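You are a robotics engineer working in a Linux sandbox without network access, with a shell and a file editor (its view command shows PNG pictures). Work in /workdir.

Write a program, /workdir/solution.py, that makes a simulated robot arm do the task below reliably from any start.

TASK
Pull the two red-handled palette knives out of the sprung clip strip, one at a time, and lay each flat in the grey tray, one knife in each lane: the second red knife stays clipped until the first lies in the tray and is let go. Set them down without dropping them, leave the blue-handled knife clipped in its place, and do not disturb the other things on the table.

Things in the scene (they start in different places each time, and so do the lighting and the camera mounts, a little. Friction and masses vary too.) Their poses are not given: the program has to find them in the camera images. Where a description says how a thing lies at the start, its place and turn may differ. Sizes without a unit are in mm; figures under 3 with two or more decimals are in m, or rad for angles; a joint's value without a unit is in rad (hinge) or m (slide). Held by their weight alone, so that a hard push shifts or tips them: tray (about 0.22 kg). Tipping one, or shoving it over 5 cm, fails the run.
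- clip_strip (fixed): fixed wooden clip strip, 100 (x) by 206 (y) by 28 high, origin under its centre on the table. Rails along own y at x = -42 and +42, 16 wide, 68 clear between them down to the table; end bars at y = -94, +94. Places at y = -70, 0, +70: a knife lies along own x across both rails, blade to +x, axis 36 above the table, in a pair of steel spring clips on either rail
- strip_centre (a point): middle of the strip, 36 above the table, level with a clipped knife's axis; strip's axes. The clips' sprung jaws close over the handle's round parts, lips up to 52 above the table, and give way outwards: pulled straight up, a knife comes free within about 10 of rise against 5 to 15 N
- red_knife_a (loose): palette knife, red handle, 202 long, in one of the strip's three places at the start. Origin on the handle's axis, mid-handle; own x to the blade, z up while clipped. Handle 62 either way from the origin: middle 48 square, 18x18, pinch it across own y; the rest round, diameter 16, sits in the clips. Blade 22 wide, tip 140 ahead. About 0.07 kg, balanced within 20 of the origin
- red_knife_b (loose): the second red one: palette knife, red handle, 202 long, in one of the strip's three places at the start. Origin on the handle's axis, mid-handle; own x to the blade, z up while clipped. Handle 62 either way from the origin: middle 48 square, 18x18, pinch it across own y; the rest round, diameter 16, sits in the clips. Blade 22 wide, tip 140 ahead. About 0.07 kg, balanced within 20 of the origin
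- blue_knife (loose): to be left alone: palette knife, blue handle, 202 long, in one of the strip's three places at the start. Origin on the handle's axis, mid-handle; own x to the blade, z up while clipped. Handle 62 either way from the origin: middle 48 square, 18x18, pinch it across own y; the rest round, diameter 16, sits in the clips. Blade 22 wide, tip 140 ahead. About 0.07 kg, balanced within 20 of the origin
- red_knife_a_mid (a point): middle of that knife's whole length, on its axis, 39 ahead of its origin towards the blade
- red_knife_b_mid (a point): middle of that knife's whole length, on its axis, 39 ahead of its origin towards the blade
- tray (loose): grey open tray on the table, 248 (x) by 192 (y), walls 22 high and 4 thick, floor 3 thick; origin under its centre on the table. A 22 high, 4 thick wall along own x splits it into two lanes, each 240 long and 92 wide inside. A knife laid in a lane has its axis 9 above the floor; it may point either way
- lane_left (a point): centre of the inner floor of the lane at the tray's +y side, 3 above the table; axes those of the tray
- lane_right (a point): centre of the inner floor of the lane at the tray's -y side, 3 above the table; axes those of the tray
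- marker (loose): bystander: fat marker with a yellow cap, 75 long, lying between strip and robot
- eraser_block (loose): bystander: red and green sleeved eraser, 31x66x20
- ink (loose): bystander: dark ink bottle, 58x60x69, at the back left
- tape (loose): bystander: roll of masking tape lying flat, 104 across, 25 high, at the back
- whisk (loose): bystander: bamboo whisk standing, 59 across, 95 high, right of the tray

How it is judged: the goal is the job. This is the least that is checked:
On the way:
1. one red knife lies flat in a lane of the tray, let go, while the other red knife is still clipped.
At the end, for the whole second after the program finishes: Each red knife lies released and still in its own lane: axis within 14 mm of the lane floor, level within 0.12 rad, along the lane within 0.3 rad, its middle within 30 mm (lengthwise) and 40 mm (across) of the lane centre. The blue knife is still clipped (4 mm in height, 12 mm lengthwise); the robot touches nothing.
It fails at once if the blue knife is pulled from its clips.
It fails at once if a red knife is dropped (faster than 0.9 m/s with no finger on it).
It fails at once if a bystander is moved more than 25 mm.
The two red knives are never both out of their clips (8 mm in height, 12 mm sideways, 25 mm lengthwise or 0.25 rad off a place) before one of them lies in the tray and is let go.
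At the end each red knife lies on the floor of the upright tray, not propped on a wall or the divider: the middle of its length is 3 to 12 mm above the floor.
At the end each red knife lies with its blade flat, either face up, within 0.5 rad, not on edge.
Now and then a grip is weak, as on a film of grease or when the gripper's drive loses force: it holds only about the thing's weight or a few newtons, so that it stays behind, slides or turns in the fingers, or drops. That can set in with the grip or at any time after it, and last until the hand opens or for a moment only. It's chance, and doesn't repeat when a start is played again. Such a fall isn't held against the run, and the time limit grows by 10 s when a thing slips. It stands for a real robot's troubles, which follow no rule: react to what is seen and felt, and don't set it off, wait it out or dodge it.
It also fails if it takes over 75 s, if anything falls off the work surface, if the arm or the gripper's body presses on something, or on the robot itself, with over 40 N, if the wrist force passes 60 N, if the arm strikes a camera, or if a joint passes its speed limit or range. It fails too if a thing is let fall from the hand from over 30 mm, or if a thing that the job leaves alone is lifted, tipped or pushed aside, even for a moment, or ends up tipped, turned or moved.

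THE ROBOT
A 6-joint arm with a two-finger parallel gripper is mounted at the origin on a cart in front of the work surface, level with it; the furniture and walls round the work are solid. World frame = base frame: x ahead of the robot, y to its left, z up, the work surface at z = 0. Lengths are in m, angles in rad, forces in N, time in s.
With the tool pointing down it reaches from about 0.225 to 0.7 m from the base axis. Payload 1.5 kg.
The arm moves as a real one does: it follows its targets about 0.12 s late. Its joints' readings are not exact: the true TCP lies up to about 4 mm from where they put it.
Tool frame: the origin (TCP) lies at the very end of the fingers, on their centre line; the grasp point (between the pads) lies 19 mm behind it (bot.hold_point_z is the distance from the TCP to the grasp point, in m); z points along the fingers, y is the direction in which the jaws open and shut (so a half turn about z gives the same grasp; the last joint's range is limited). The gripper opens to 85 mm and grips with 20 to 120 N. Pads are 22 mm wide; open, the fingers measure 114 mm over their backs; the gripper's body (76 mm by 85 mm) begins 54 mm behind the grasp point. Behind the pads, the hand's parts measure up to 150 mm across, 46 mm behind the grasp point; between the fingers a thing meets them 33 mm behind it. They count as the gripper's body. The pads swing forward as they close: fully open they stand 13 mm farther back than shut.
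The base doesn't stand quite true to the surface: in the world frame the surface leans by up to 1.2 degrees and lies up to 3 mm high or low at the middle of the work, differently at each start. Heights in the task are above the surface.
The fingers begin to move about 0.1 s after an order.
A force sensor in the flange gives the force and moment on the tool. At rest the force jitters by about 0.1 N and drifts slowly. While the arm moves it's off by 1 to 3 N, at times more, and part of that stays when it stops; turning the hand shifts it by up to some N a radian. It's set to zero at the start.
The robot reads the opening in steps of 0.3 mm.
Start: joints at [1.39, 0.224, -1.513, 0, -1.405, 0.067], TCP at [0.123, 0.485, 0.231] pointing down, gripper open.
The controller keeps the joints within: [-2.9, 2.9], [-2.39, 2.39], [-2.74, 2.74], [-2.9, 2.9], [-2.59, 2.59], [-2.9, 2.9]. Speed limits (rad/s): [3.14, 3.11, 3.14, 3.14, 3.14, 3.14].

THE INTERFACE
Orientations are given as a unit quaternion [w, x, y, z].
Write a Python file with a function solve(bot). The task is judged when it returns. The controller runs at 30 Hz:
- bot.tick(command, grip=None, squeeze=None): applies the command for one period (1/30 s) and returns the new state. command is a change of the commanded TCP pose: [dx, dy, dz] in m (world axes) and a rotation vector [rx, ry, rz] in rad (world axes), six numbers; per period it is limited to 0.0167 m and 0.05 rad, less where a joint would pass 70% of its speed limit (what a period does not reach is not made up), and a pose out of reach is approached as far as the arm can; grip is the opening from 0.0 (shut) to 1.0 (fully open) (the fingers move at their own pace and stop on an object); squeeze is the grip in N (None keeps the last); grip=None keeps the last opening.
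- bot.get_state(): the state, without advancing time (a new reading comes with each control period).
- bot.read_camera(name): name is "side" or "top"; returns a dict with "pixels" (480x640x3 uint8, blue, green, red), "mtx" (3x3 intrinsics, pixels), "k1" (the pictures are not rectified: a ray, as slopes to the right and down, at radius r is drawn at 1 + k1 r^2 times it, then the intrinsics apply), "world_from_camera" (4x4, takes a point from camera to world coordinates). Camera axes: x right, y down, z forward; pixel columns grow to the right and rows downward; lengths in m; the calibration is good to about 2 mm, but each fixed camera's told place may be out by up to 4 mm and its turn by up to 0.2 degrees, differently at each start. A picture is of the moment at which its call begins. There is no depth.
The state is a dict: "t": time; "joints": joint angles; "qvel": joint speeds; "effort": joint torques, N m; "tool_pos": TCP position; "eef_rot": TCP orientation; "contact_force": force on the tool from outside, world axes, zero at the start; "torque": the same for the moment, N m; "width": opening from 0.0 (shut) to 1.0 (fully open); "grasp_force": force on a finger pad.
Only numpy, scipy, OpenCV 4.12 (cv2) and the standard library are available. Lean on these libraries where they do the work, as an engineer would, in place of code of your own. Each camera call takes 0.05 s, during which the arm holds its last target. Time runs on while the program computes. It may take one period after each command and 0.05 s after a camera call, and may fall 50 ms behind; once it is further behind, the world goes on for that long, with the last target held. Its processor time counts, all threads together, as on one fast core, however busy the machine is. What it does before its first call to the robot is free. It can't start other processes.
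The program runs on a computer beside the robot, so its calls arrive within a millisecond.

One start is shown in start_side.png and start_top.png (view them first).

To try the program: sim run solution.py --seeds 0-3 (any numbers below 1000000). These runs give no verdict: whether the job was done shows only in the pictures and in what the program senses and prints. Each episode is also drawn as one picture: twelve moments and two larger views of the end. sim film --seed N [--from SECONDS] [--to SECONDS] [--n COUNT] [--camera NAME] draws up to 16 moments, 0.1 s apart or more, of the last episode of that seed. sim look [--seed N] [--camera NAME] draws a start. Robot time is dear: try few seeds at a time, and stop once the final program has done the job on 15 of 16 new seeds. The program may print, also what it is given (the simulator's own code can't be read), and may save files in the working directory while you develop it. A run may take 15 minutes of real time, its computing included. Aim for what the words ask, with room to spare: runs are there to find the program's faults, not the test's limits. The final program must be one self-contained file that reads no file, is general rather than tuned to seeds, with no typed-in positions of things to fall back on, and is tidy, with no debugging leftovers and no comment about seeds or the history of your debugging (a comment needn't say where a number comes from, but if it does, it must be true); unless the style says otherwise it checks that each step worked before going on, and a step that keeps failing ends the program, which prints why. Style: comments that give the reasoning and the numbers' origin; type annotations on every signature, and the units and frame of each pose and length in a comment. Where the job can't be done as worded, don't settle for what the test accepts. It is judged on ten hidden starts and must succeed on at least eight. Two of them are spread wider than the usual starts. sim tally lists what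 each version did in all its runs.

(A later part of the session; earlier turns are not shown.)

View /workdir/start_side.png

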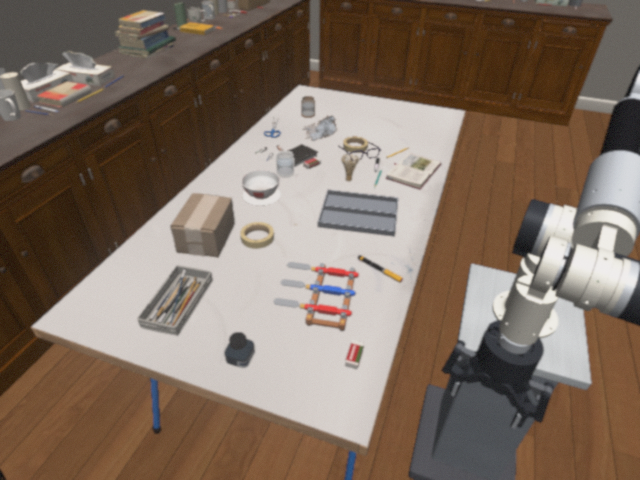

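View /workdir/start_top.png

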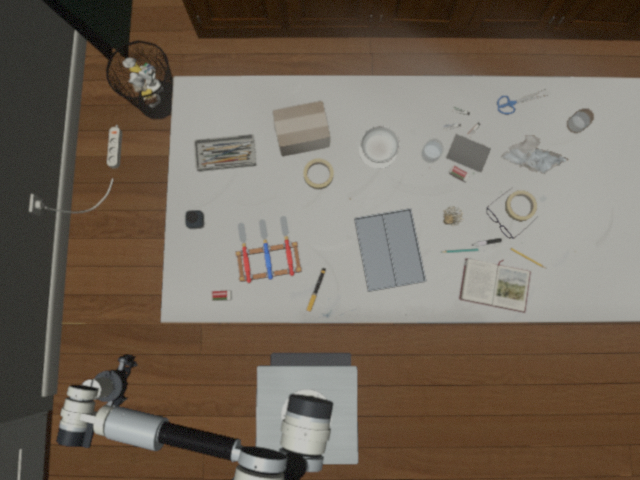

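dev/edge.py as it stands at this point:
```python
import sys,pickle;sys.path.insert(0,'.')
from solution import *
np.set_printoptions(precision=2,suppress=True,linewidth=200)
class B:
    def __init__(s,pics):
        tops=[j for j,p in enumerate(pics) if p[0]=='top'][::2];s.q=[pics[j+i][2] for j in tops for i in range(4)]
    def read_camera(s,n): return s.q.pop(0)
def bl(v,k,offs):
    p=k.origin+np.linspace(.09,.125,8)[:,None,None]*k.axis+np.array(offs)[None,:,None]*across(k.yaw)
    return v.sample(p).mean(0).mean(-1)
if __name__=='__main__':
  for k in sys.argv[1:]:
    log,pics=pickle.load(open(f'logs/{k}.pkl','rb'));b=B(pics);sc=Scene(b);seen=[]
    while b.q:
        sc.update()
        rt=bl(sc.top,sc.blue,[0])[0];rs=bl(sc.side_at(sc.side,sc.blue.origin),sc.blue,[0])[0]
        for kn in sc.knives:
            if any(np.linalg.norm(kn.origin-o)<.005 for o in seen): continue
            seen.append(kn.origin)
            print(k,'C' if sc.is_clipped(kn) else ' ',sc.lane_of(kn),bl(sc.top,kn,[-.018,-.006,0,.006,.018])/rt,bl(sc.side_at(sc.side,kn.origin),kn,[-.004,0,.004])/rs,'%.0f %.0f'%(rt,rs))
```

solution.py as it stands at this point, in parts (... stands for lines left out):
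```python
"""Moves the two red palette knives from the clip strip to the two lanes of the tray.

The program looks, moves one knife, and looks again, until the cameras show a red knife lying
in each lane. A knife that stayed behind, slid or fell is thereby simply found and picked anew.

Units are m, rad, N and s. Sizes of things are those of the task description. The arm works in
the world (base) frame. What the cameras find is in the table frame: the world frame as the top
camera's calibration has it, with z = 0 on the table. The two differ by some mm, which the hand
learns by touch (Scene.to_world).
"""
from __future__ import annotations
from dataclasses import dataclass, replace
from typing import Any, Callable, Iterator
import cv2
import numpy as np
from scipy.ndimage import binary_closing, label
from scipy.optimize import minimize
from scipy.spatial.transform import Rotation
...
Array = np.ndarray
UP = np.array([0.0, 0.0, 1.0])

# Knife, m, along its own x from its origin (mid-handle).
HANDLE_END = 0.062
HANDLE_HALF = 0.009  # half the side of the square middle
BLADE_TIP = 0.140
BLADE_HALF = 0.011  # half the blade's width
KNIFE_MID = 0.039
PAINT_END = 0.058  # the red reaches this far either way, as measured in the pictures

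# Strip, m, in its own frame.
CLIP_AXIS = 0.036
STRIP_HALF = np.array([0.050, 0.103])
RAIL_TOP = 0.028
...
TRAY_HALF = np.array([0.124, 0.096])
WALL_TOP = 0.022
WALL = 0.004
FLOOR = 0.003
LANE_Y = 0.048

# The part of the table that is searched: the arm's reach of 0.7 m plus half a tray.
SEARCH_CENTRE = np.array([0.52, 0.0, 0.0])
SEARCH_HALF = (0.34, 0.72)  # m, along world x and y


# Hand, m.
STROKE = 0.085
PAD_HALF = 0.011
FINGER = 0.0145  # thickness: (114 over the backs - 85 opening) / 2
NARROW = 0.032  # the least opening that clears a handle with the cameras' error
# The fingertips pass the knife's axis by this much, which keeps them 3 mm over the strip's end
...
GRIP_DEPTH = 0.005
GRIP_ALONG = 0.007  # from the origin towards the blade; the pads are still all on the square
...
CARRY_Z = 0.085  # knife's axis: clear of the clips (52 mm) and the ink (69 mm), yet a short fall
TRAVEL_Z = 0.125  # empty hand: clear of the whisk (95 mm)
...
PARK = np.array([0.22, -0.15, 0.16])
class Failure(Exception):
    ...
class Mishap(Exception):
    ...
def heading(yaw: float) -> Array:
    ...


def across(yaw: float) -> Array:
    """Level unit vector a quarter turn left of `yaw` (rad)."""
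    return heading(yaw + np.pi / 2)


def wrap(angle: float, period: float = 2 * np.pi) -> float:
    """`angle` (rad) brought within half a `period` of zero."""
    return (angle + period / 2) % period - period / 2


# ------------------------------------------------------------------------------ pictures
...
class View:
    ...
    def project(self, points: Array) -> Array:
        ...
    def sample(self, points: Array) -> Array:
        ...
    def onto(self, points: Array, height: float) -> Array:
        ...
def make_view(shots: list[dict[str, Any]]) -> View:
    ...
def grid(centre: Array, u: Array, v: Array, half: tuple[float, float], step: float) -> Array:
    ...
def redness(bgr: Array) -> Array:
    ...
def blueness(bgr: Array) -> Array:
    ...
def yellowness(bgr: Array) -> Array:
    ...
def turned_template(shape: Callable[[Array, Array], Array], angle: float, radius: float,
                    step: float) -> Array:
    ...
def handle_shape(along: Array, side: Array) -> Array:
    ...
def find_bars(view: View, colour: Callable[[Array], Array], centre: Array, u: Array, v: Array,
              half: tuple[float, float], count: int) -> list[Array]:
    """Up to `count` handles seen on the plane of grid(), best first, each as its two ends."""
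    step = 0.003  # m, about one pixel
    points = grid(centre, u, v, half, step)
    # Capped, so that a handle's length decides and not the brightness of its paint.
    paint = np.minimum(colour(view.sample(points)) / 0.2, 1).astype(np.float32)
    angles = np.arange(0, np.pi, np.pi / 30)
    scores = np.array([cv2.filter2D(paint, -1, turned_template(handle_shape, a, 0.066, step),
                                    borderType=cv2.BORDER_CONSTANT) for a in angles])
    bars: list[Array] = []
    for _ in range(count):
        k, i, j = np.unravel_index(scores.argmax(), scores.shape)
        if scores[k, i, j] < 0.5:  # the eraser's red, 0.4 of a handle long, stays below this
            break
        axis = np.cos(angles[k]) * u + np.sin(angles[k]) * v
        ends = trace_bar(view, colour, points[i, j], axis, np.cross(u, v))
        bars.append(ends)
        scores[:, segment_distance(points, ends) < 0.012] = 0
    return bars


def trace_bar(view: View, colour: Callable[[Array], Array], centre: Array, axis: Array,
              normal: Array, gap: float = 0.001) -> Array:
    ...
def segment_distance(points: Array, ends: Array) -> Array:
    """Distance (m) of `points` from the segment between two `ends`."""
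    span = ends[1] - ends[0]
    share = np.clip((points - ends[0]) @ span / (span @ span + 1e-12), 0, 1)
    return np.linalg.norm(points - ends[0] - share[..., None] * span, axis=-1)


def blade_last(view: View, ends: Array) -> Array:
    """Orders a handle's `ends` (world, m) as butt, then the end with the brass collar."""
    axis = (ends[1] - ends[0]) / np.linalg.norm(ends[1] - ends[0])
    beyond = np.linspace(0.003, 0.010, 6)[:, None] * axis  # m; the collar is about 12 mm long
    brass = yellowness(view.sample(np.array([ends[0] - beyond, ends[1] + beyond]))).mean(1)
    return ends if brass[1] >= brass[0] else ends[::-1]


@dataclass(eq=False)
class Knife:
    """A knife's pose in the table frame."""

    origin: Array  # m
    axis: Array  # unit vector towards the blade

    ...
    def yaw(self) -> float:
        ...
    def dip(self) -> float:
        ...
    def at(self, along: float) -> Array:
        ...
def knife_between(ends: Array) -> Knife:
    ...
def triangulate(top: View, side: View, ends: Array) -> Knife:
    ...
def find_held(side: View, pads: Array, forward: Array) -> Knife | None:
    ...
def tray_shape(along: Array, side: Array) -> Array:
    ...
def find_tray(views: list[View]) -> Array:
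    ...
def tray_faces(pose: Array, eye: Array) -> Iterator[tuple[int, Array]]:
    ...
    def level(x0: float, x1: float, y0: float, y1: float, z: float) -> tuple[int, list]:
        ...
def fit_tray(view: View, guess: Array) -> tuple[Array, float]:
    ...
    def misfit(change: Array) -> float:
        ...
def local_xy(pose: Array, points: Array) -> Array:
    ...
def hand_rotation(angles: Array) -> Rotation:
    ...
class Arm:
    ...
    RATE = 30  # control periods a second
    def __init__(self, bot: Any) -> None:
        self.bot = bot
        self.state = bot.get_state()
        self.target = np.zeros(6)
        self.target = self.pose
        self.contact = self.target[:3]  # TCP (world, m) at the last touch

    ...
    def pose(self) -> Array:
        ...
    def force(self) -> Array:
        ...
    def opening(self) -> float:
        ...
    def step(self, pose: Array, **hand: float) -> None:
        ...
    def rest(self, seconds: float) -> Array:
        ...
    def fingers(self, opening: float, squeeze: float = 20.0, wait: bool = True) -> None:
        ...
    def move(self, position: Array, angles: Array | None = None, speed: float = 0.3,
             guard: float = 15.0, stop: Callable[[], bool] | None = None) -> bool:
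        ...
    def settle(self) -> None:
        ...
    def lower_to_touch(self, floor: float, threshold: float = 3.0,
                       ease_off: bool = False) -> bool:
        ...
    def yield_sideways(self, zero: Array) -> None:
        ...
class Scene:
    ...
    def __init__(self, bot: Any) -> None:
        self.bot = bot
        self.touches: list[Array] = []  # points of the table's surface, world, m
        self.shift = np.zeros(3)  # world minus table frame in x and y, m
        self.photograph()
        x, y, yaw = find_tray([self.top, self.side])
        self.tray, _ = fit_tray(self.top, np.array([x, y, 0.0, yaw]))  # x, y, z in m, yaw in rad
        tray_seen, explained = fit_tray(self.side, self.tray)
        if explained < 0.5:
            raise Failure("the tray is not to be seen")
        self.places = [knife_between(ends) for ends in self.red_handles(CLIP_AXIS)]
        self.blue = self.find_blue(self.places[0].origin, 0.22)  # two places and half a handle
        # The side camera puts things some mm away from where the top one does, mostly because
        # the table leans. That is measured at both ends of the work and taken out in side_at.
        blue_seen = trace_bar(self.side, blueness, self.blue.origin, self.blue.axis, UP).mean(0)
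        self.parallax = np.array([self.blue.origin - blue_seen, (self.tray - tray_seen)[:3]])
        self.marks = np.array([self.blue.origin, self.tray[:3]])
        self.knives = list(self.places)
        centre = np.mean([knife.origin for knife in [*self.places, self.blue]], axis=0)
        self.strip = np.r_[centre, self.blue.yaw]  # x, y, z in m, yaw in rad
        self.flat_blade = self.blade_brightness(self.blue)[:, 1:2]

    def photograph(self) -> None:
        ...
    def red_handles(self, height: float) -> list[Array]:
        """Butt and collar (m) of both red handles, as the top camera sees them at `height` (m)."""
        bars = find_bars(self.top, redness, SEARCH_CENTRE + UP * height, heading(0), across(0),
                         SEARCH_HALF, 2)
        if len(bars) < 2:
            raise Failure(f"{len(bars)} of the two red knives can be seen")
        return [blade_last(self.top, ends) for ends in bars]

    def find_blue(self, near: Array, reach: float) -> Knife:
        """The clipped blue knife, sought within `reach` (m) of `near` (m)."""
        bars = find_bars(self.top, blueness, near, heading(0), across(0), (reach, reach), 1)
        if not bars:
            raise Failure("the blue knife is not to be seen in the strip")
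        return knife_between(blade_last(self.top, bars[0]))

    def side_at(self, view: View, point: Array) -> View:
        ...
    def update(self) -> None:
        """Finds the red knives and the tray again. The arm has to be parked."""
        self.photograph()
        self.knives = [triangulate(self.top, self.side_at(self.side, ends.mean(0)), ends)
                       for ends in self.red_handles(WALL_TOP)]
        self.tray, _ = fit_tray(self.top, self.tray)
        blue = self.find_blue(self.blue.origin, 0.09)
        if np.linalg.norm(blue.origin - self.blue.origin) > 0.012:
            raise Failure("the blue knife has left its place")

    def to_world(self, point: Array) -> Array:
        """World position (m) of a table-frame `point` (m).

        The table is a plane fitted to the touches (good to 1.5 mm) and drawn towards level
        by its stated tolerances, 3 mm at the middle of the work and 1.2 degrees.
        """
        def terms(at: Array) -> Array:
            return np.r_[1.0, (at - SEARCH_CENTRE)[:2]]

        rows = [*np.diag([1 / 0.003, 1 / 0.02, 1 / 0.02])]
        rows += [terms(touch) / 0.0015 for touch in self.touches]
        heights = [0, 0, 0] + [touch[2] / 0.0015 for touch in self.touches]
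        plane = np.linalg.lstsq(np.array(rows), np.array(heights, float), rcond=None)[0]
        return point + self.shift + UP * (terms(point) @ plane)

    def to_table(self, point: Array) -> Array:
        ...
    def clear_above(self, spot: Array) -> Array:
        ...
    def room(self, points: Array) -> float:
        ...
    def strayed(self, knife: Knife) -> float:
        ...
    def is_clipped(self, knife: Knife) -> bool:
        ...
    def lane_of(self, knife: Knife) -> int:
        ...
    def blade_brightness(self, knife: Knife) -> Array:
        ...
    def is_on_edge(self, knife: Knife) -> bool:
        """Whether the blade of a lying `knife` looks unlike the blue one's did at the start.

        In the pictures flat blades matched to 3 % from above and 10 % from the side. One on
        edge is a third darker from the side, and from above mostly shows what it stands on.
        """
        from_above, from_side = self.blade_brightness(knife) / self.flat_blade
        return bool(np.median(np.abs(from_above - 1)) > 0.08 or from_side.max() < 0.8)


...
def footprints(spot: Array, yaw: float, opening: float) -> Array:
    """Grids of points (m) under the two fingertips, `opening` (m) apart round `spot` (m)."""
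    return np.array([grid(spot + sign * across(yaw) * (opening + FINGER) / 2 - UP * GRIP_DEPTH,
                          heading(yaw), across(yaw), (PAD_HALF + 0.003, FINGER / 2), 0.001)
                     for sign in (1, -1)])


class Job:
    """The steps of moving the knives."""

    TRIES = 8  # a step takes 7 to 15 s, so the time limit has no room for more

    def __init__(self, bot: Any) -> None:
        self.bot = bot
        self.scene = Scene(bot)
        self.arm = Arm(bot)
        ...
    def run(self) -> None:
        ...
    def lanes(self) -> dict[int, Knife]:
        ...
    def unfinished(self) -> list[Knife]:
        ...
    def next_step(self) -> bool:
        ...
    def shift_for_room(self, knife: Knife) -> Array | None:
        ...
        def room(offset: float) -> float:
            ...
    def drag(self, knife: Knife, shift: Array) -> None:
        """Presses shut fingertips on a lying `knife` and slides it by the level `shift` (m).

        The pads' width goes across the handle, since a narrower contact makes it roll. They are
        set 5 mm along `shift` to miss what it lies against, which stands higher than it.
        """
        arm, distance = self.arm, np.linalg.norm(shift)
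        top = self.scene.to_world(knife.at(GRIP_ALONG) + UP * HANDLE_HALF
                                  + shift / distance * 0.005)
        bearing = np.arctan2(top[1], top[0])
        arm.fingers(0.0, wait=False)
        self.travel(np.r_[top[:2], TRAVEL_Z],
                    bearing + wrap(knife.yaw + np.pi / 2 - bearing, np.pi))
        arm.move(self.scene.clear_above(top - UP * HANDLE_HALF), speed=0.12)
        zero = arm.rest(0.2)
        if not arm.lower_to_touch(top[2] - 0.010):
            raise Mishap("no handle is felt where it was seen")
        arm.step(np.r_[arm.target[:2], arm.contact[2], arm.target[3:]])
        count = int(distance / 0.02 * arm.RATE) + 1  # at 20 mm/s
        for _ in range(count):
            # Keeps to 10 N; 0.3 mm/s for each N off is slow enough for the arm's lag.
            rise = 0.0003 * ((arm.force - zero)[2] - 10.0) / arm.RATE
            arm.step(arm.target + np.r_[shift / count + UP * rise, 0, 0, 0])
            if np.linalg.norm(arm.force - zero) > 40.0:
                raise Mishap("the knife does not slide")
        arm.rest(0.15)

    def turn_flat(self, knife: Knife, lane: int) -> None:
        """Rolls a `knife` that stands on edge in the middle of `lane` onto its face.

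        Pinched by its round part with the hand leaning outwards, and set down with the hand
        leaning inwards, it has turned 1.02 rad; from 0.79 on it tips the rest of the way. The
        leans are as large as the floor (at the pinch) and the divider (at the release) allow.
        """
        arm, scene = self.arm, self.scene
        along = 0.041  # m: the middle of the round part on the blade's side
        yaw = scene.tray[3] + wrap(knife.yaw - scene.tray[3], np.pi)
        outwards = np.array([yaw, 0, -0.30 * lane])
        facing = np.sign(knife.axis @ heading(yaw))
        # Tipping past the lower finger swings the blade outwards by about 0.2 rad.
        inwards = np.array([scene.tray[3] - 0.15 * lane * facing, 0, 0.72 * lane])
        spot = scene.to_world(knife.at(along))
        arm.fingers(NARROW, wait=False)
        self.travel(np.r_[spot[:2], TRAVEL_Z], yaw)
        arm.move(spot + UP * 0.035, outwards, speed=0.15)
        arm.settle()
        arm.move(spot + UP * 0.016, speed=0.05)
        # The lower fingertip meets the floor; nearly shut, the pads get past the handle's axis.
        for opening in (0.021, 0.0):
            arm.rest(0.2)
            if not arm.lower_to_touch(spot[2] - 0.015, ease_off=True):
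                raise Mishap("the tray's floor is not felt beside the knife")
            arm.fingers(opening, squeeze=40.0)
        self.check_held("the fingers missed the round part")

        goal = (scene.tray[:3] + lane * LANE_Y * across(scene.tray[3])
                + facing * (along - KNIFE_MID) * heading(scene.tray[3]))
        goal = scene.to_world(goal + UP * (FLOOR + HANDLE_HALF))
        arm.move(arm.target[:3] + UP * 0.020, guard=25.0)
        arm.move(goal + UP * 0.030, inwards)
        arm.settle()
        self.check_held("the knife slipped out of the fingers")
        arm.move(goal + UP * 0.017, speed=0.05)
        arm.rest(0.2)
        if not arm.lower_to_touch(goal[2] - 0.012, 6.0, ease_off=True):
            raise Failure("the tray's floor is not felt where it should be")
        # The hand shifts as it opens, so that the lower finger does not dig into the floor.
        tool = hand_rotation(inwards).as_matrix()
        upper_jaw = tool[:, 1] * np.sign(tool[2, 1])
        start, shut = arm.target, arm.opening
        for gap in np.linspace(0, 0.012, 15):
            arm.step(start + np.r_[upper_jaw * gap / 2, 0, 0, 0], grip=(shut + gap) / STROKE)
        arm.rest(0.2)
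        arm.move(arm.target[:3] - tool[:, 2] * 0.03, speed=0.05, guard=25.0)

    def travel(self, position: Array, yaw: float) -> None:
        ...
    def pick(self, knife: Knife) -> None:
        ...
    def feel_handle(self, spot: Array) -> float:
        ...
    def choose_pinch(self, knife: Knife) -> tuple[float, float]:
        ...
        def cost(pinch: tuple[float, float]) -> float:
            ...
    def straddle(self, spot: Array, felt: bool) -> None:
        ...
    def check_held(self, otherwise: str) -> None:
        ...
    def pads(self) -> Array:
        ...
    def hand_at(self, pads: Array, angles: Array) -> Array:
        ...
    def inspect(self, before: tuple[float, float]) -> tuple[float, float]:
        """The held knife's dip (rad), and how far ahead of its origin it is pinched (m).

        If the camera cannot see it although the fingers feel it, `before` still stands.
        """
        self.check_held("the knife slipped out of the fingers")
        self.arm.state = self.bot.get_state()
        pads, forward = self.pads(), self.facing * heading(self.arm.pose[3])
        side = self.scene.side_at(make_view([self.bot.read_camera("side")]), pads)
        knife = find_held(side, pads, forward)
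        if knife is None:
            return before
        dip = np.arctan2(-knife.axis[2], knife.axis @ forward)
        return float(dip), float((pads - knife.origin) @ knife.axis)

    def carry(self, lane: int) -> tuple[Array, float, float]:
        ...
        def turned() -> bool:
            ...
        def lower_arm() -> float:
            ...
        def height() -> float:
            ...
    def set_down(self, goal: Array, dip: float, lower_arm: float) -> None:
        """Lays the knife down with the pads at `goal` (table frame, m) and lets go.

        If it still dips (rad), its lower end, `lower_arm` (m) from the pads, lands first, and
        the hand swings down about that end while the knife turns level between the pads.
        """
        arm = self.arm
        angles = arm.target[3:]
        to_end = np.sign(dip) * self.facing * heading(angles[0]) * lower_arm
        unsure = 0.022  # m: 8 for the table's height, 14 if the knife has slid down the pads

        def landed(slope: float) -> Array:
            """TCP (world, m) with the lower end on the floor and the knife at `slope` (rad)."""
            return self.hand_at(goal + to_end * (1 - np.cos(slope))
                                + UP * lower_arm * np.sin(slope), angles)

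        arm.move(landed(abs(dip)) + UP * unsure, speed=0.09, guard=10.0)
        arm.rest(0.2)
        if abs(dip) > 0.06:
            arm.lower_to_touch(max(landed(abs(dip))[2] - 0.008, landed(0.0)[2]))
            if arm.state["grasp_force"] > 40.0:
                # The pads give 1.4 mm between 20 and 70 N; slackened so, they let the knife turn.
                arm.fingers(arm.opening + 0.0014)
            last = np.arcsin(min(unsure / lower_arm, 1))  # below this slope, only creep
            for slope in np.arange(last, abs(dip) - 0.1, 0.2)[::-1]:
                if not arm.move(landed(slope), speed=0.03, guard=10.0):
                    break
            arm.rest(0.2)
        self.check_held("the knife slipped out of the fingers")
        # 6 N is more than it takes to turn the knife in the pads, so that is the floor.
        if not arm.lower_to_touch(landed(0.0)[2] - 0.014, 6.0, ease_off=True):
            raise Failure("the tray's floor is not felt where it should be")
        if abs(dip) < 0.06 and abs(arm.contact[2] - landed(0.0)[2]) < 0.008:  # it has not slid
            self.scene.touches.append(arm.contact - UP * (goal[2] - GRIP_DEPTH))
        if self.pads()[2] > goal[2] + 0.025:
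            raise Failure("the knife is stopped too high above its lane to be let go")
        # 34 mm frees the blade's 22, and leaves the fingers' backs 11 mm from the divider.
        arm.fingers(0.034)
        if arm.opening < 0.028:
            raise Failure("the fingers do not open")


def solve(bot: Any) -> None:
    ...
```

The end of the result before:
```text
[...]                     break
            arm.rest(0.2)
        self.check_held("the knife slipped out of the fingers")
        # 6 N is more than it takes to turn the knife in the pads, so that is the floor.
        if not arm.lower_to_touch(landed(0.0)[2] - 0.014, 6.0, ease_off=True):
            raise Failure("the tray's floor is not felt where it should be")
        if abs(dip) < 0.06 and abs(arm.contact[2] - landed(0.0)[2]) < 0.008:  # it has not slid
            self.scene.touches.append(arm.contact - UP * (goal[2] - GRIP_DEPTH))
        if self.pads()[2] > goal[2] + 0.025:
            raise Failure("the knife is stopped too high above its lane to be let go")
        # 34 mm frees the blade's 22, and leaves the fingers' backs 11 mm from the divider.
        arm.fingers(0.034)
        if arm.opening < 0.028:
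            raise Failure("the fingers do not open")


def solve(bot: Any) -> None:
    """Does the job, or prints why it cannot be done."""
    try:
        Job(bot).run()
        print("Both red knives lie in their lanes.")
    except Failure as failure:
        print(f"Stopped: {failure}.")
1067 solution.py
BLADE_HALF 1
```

```bash
cd /workdir; python3 - <<'E'
s=open('solution.py').read()
def R(a,b):
    global s
    assert a in s,a
    s=s.replace(a,b)
def between(a,b,new):
    global s
    i=s.index(a);j=s.index(b,i);s=s[:i]+new+s[j:]
between("def blade_last(","@dataclass(eq=False)",'''def collar_side(view: View, ends: Array) -> float:
    """How much more brass (about 35 for a collar) shows beyond ends[1] than beyond ends[0] (m)."""
    axis = (ends[1] - ends[0]) / np.linalg.norm(ends[1] - ends[0])
    beyond = np.linspace(0.003, 0.010, 6)[:, None] * axis  # m; the collar is about 12 mm long
    brass = yellowness(view.sample(np.array([ends[0] - beyond, ends[1] + beyond]))).mean(1)
    return float(brass[1] - brass[0])


''')
R('''        self.places = [knife_between(ends) for ends in self.red_handles(CLIP_AXIS)]
        self.blue = self.find_blue(self.places[0].origin, 0.22)  # two places and half a handle
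''','''        self.first_top = self.top
        bars = self.red_handles(CLIP_AXIS)
        bars.append(self.blue_handle(bars[0].mean(0), 0.22))  # two places and half a handle
        # The blades all point one way. Three votes outweigh the marker's yellow behind one butt.
        bars = [b if (b[1] - b[0]) @ (bars[0][1] - bars[0][0]) > 0 else b[::-1] for b in bars]
        sense = 1 if sum(np.sign(collar_side(self.top, ends)) for ends in bars) > 0 else -1
        *self.places, self.blue = (knife_between(ends[::sense]) for ends in bars)
''')
R('"""Butt and collar (m) of both red handles','"""The ends (m) of both red handles')
R("        return [blade_last(self.top, ends) for ends in bars]\n","        return bars\n")
R('''    def find_blue(self, near: Array, reach: float) -> Knife:
        """The clipped blue knife, sought''','''    def blue_handle(self, near: Array, reach: float) -> Array:
        """The ends (m) of the clipped blue handle, sought''')
R('''        return knife_between(blade_last(self.top, bars[0]))
''','''        return bars[0]

    def butt_first(self, ends: Array) -> Array:
        """Orders a handle's `ends` (m) by yellow that is new since the start, so not the marker's.

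        Where there is none, as on a knife still clipped, the blade points the way it did.
        """
        new_brass = collar_side(self.top, ends) - collar_side(self.first_top, ends)
        as_before = knife_between(ends).axis @ self.blue.axis
        return ends if new_brass + 12 * as_before > 0 else ends[::-1]
''')
R('''        self.knives = [triangulate(self.top, self.side_at(self.side, ends.mean(0)), ends)
                       for ends in self.red_handles(WALL_TOP)]''','''        self.knives = [triangulate(self.top, self.side_at(self.side, ends.mean(0)),
                                   self.butt_first(ends)) for ends in self.red_handles(WALL_TOP)]''')
R('''        blue = self.find_blue(self.blue.origin, 0.09)
        if np.linalg.norm(blue.origin - self.blue.origin) > 0.012:''','''        blue = self.blue_handle(self.blue.origin, 0.09).mean(0)
        if np.linalg.norm(blue - self.blue.origin) > 0.012:''')
R("BLADE_HALF = 0.011  # half the blade's width\n","")
R("along world x and y\n\n\n# Hand","along world x and y\n\n# Hand")
R("def wrap(angle: float, period: float = 2 * np.pi) -> float:","def wrap(angle: float | Array, period: float = 2 * np.pi) -> float | Array:")
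R("TRIES = 8  # a step takes 7 to 15 s, so the time limit has no room for more","TRIES = 8  # at some 10 s a step, the time limit has no room for more")
R('''        leans are as large as the floor (at the pinch) and the divider (at the release) allow.''','''        first lean is the smaller, since there the lower fingertip has to get past the axis.''')
R("        # 6 N is more than it takes to turn the knife in the pads, so that is the floor.\n","        # Turning the knife in the pads can take 5 N at its end, which is not the floor yet.\n")
R("(good to 1.5 mm) and drawn towards level\n        by its","(taken as good to 1.5 mm) and drawn towards\n        level by its")
R("edge is a third darker from the side, and from above mostly shows what it stands on.","edge is over a quarter darker from the side, and from above shows what it stands on.")
R('''        if abs(dip) < 0.06 and abs(arm.contact''','''        self.check_held("the knife slipped out of the fingers")
        if abs(dip) < 0.06 and abs(arm.contact''')
R('''            arm.rest(0.2)
        self.check_held("the knife slipped out of the fingers")
        # Turning''','''            arm.rest(0.2)
        # Turning''')
R('''The program looks, moves one knife, and looks again, until the cameras show a red knife lying
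in each lane. A knife that stayed behind, slid or fell is thereby simply found and picked anew.
''','''The program looks, does one step, and looks again, until the cameras show a red knife lying flat
in each lane. A knife that stayed behind or fell is thereby found and picked anew; one that lies
tight against something is first dragged clear, and one on edge is turned over in its lane.
''')
R("        self.target = np.zeros(6)\n","        self.target = np.zeros(6)  # so that the first pose has its angles nearest to zero\n")
open('solution.py','w').write(s)
E
awk 'length>100' solution.py; python3 -m pyflakes solution.py
cat > dev/off.py <<'E'
from edge import *
import glob
for f in sorted(glob.glob('logs/*.pkl'),key=lambda f:int(f[5:-4])):
    log,pics=pickle.load(open(f,'rb'));b=B(pics);sc=Scene(b);o=[]
    while b.q:
        sc.update();o.append(','.join('%s%+.1f'%('C' if sc.is_clipped(k) else 'E' if sc.is_on_edge(k) else 'L' if sc.lane_of(k) else 's',k.yaw) for k in sc.knives))
    print(f[5:-4],'%.2f'%sc.blue.yaw,*o)
E
python3 dev/off.py
```

```text
0 -0.26 L+0.1,C-0.3 L+0.1,L+0.1
1 0.05 L-0.3,C+0.1 L-0.3,L-0.3
2 -0.13 L+0.0,C-0.1 L+0.0,L+0.0
3 -0.24 L-0.1,C-0.2 L-0.1,L-0.1
4 -0.16 L-0.2,C-0.2 L-0.2,L-0.2
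5 -0.07 C-0.1,L+0.1 L+0.1,L+0.1
6 0.16 L-0.1,C+0.2 L-0.1,L-0.1
7 0.17 C+0.2,L+0.2 L+0.2,L+0.3
8 -0.21 L+0.2,C-0.2 L+0.2,L+0.2
9 -0.14 L+0.2,C-0.1 L+0.2,L+0.2
10 -0.19 L+0.1,C-0.2 L+0.1,L+0.1
11 -0.28 L-0.2,C-0.3 L-0.2,L-0.2
12 0.22 E+0.2,C+0.2 E+0.3,C+0.2 L+0.3,E+0.3
13 -0.08 C-0.1,s-0.2 L-0.2,C-0.1 L-0.2,L-0.2
14 -0.09 C-0.1,E+0.4 C-0.1,E+0.4 C-0.1,E+0.4 C-0.1,E+0.4 C-0.1,E+0.4 C-0.1,E+0.4 C-0.1,E+0.4
15 -0.27 E+0.1,C-0.3 E+0.0,C-0.3 C-0.3,E+0.3 L+0.2,E+0.3
16 -0.25 L-0.2,C-0.2 L-0.2,C-0.2 L-0.2,C-0.2 L-0.2,C-0.2 L-0.2,C-0.2 L-0.2,C-0.2
17 -0.26 L-0.3,C-0.3 L-0.3,C-0.3 L-0.3,C-0.3 L-0.2,C-0.3 L-0.2,C-0.3 L-0.2,C-0.3
18 -0.27 s+0.2,C-0.3
19 -0.09 C-0.1,s+0.6 C-0.1,L+0.3 L+0.3,L+0.3
20 0.22 E+0.2,C+0.2 E+0.2,C+0.2 L+0.4,C+0.2 L+0.4,L+0.2
21 -0.25 s+0.1,C-0.2 s+0.1,C-0.2 L-0.0,C-0.2 L-0.0,L-0.0
22 0.02 C+0.0,s+0.0 C+0.0,s+0.0 C+0.0,s+0.0 C+0.0,s+0.0 C+0.0,s+0.0 C+0.0,s+0.0 C+0.0,s+0.0
23 0.22 s+0.2,C+0.2 L+0.2,C+0.2 L+0.2,L+0.2
24 0.02 C+0.0,s+0.0 C+0.0,s+0.0 L-0.0,C+0.0 L-0.0,L-0.0
25 -0.24 L-0.3,C-0.2 L-0.3,L-0.3 E-0.5,L-0.3 L-0.5,L-0.3
26 0.09 C+0.1,L-0.2 L-0.2,L-0.2 L-0.2,E-0.4 L-0.4,L-0.2
27 0.00 C+0.0,L+0.1 L+0.1,L+0.1
28 -0.08 L-0.1,C-0.1 L-0.1,L-0.1
29 0.13 C+0.1,L+0.2 L+0.3,L+0.2
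30 -0.10 C-0.1,L+0.1 L+0.1,L+0.1 E+0.1,L+0.1 L+0.0,L+0.1
31 0.00 C+0.0,L+0.1 L+0.1,L+0.1
32 -0.08 L-0.0,C-0.1 L-0.0,L-0.1
33 0.00 C+0.0,L+0.1 L+0.1,L+0.1
34 0.00
35 -0.08 L-0.1,C-0.1 L-0.1,L-0.1
36 0.13 C+0.1,L+0.2 L+0.2,L+0.3
37 -0.28 s-0.3,C-0.3 L-0.1,C-0.3 L-0.1,L-0.1
38 -0.14 s-0.2,C-0.1 L-0.1,C-0.1 L-0.1,L-0.1
39 0.06 s-0.4,C+0.1 L-0.2,C+0.1 L-0.2,L-0.2
40 -0.02 C-0.0,E-0.2 C-0.0,E-0.2 C-0.0,E-0.2 C-0.0,E-0.2 C-0.0,E-0.2 C-0.0,E-0.2 C-0.0,E-0.2 C-0.0,E-0.2
41 -0.11 s+0.4,C-0.1 L+0.0,C-0.1 L+0.0,L+0.1
42 0.09 C+0.1,s-0.2 C+0.1,s-0.2 C+0.1,L-0.3 L-0.2,L-0.3
43 -0.02 C-0.0,s-0.2 C-0.0,s-0.2 C-0.0,s-0.2 C-0.0,L-0.1 L-0.1,L-0.1
44 -0.15 E+0.3,C-0.1 E-0.2,C-0.1 L-0.1,C-0.1 L-0.1,L-0.3
```

```bash
cd /workdir; sim run solution.py --seeds 1000-1007 | sed 's/(forces smoothed.*limit)//' | grep -v printed:
```

```text
seed 1000: ran (33.99 s, 0.92 s of it while the program computed)
  peaks : {'wrist_N': 27.13, 'joint_speed': 0.39}
    Both red knives lie in their lanes.
seed 1001: ran (34.54 s, 0.91 s of it while the program computed)
  peaks : {'wrist_N': 25.77, 'joint_speed': 0.38}
    Both red knives lie in their lanes.
seed 1002: ran (32.82 s, 0.86 s of it while the program computed)
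  peaks : {'wrist_N': 21.03, 'joint_speed': 0.37}
    Both red knives lie in their lanes.
seed 1003: ran (33.47 s, 0.92 s of it while the program computed)
  peaks : {'wrist_N': 31.01, 'joint_speed': 0.43}
    Both red knives lie in their lanes.
seed 1004: ran (34.0 s, 0.95 s of it while the program computed)
  peaks : {'wrist_N': 20.5, 'joint_speed': 0.37}
    Both red knives lie in their lanes.
seed 1005: ran (34.82 s, 0.87 s of it while the program computed)
  peaks : {'wrist_N': 23.75, 'joint_speed': 0.4}
    Both red knives lie in their lanes.
seed 1006: ran (32.05 s, 0.87 s of it while the program computed)
  peaks : {'wrist_N': 22.62, 'joint_speed': 0.34}
    Both red knives lie in their lanes.
seed 1007: ran (34.78 s, 0.91 s of it while the program computed)
  peaks : {'wrist_N': 22.63, 'joint_speed': 0.43}
    Both red knives lie in their lanes.
seed 1000 drawn, picture: /workdir/pics/film_67_1000.png
seed 1001 drawn, picture: /workdir/pics/film_67_1001.png
seed 1002 drawn, picture: /workdir/pics/film_67_1002.png
seed 1003 drawn, picture: /workdir/pics/film_67_1003.png
seed 1004 drawn, picture: /workdir/pics/film_67_1004.png
seed 1005 drawn, picture: /workdir/pics/film_67_1005.png
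seed 1006 drawn, picture: /workdir/pics/film_67_1006.png
seed 1007 drawn, picture: /workdir/pics/film_67_1007.png
8 run
```

```bash
cd /workdir; sim run solution.py --seeds 1008-1015 | sed 's/(forces smoothed.*limit)//' | grep -v printed: | grep -v drawn; python3 - <<'E'
import cv2,glob,numpy as np
for name,rng in(('a',range(1000,1008)),('b',range(1008,1016))):
    t=[]
    for s in rng:
        im=cv2.imread(glob.glob(f'pics/film_*_{s}.png')[-1]);c=cv2.resize(im[800:1000,140:500],None,fx=2.4,fy=2.4,interpolation=cv2.INTER_CUBIC)
        cv2.putText(c,str(s),(5,25),0,.9,(0,255,255),2);t.append(c)
    cv2.imwrite(f'dev/end_{name}.png',np.vstack([np.hstack(t[i:i+2]) for i in range(0,8,2)]))
E
sim tally | tail -8
```

View /workdir/dev/end_a.png

View /workdir/dev/end_b.png

```text
seed 1008: ran (32.63 s, 0.98 s of it while the program computed)
  peaks : {'wrist_N': 24.1, 'joint_speed': 0.33}
    Both red knives lie in their lanes.
seed 1009: ran (33.07 s, 1.0 s of it while the program computed)
  peaks : {'wrist_N': 22.47, 'joint_speed': 0.36}
    Both red knives lie in their lanes.
seed 1010: ran (33.82 s, 0.91 s of it while the program computed)
  peaks : {'wrist_N': 18.45, 'joint_speed': 0.42}
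    Both red knives lie in their lanes.
seed 1011: ran (35.98 s, 0.98 s of it while the program computed)
  peaks : {'wrist_N': 29.27, 'joint_speed': 0.4}
    Both red knives lie in their lanes.
seed 1012: ran (32.28 s, 0.85 s of it while the program computed)
  peaks : {'wrist_N': 21.05, 'joint_speed': 0.43}
    Both red knives lie in their lanes.
seed 1013: ran (33.08 s, 0.92 s of it while the program computed)
  peaks : {'wrist_N': 18.09, 'joint_speed': 0.38}
    Both red knives lie in their lanes.
seed 1014: ran (34.02 s, 0.98 s of it while the program computed)
  peaks : {'wrist_N': 19.42, 'joint_speed': 0.4}
    Both red knives lie in their lanes.
seed 1015: ran (35.37 s, 0.88 s of it while the program computed)
  peaks : {'wrist_N': 36.59, 'joint_speed': 0.46}
    Both red knives lie in their lanes.
8 run
version 13, dev/cur.py: 1 runs, on seeds 27; peak wrist force 28 N, highest fall 0 mm, largest shift of a thing to be left alone 0 mm
version 14, dev/cur.py: 2 runs, on seeds 24-25; peak wrist force 26 N, highest fall 4 mm, largest shift of a thing to be left alone 0 mm
version 15, dev/cur.py: 2 runs, on seeds 24-25; peak wrist force 60 N, highest fall 0 mm, largest shift of a thing to be left alone 0 mm
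version 16, dev/cur.py: 1 runs, on seeds 24; peak wrist force 1 N, highest fall 0 mm, largest shift of a thing to be left alone 0 mm
version 17, dev/cur.py: 2 runs, on seeds 25-26; peak wrist force 34 N, highest fall 0 mm, largest shift of a thing to be left alone 0 mm
version 18, dev/cur.py: 4 runs, on seeds 28-31; peak wrist force 38 N, highest fall 46 mm, largest shift of a thing to be left alone 0 mm
version 19, dev/cur.py: 4 runs, on seeds 31-34; peak wrist force 28 N, highest fall 57 mm, largest shift of a thing to be left alone 1 mm
version 20, solution.py as it stands: 16 runs, on seeds 1000-1015; peak wrist force 37 N, highest fall 0 mm, largest shift of a thing to be left alone 0 mm
```

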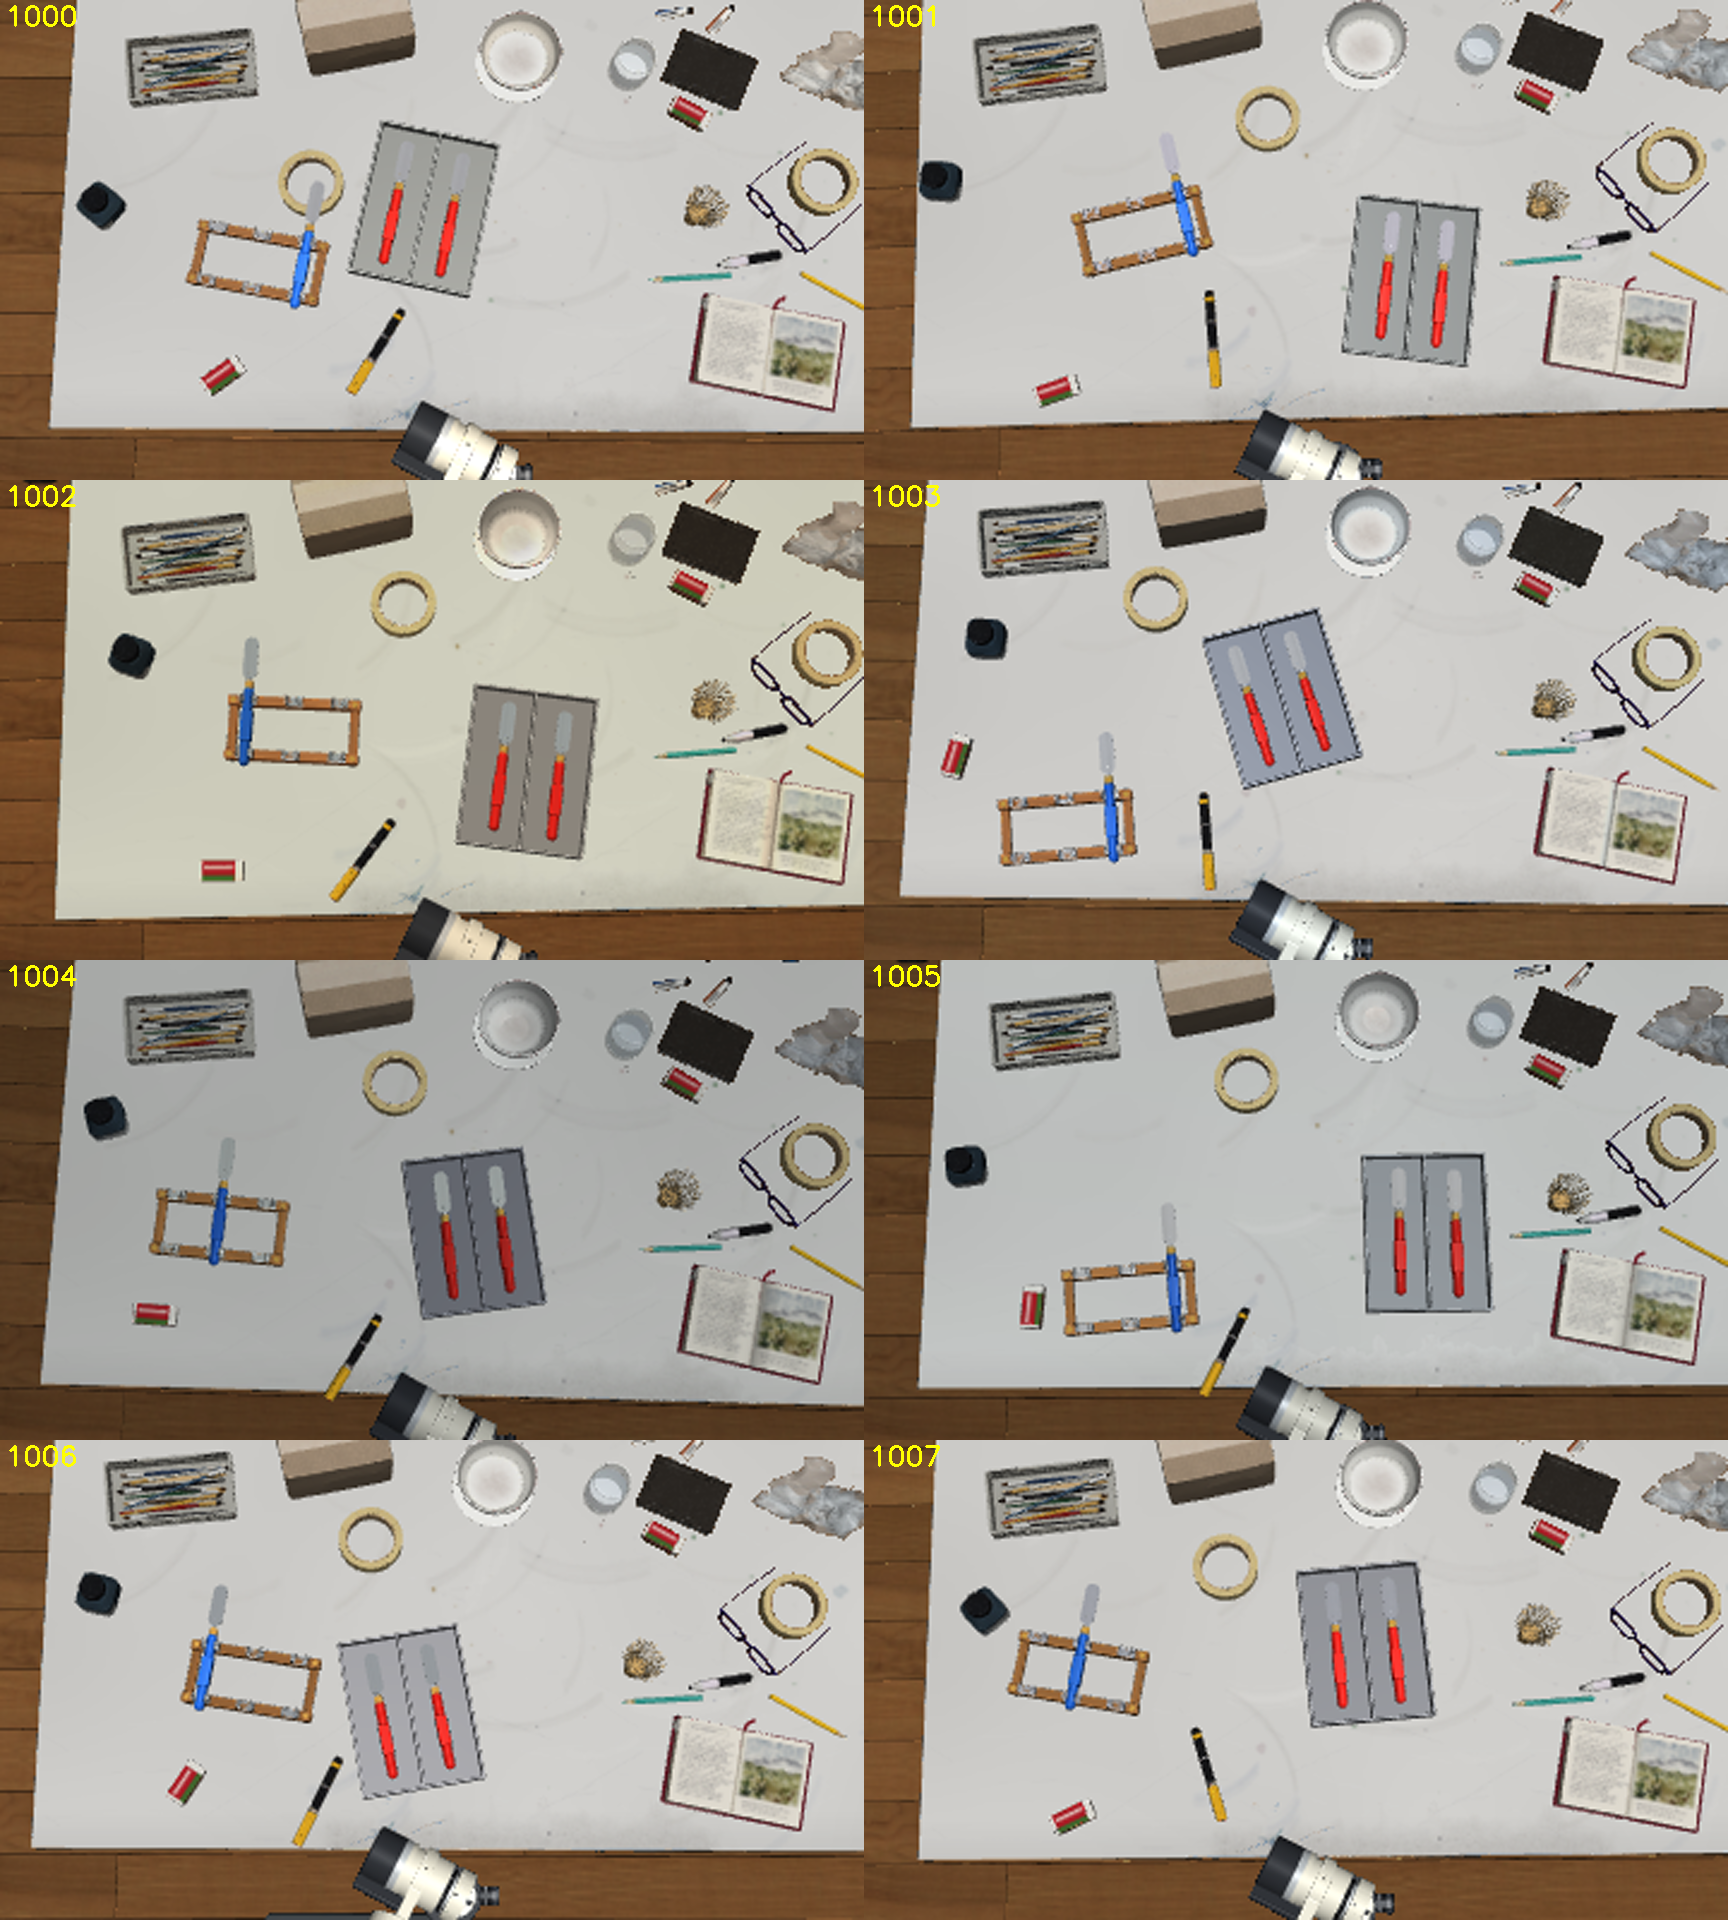

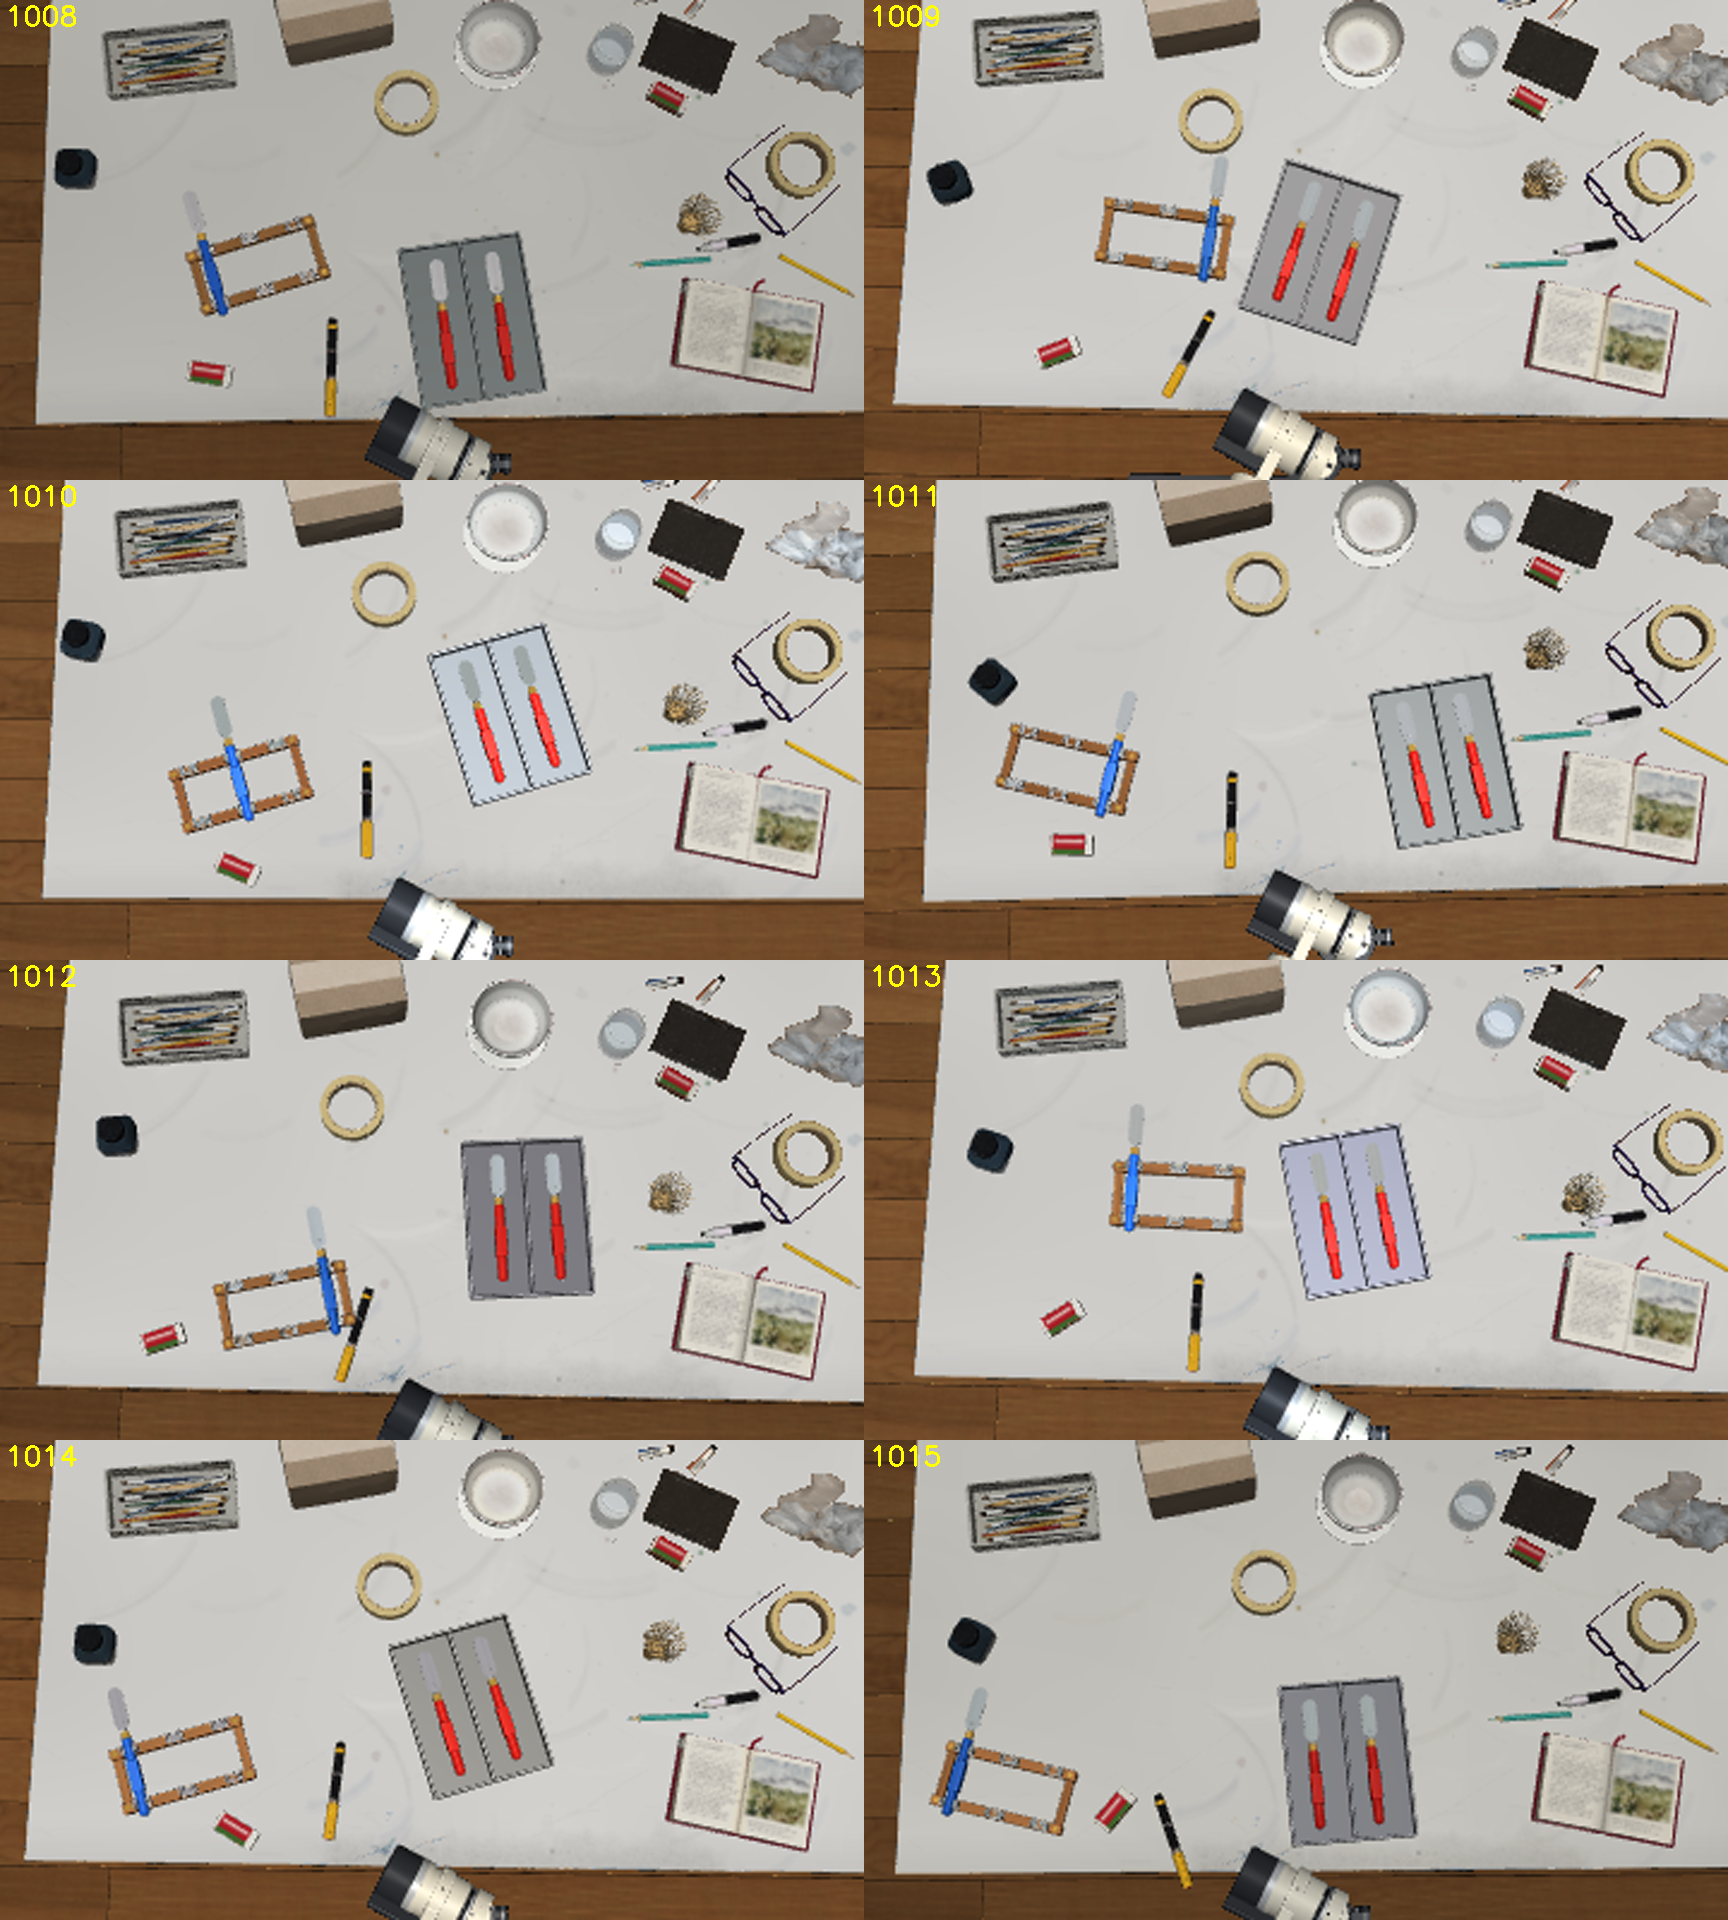

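```bash
cd /workdir; sim tally; grep -nE "seed|open\(|pickle" solution.py
```

```text
versions 1-8: 36 runs
version 9, dev/cur.py: 1 runs, on seeds 14; peak wrist force 20 N, highest fall 20 mm, largest shift of a thing to be left alone 0 mm
version 10, dev/cur.py: 1 runs, on seeds 20; peak wrist force 35 N, highest fall 12 mm, largest shift of a thing to be left alone 0 mm
version 11, dev/cur.py: 2 runs, on seeds 22-23; peak wrist force 24 N, highest fall 0 mm, largest shift of a thing to be left alone 0 mm
version 12, dev/cur.py: 3 runs, on seeds 24-26; peak wrist force 30 N, highest fall 0 mm, largest shift of a thing to be left alone 0 mm
version 13, dev/cur.py: 1 runs, on seeds 27; peak wrist force 28 N, highest fall 0 mm, largest shift of a thing to be left alone 0 mm
version 14, dev/cur.py: 2 runs, on seeds 24-25; peak wrist force 26 N, highest fall 4 mm, largest shift of a thing to be left alone 0 mm
version 15, dev/cur.py: 2 runs, on seeds 24-25; peak wrist force 60 N, highest fall 0 mm, largest shift of a thing to be left alone 0 mm
version 16, dev/cur.py: 1 runs, on seeds 24; peak wrist force 1 N, highest fall 0 mm, largest shift of a thing to be left alone 0 mm
version 17, dev/cur.py: 2 runs, on seeds 25-26; peak wrist force 34 N, highest fall 0 mm, largest shift of a thing to be left alone 0 mm
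version 18, dev/cur.py: 4 runs, on seeds 28-31; peak wrist force 38 N, highest fall 46 mm, largest shift of a thing to be left alone 0 mm
version 19, dev/cur.py: 4 runs, on seeds 31-34; peak wrist force 28 N, highest fall 57 mm, largest shift of a thing to be left alone 1 mm
version 20, solution.py as it stands: 16 runs, on seeds 1000-1015; peak wrist force 37 N, highest fall 0 mm, largest shift of a thing to be left alone 0 mm
```

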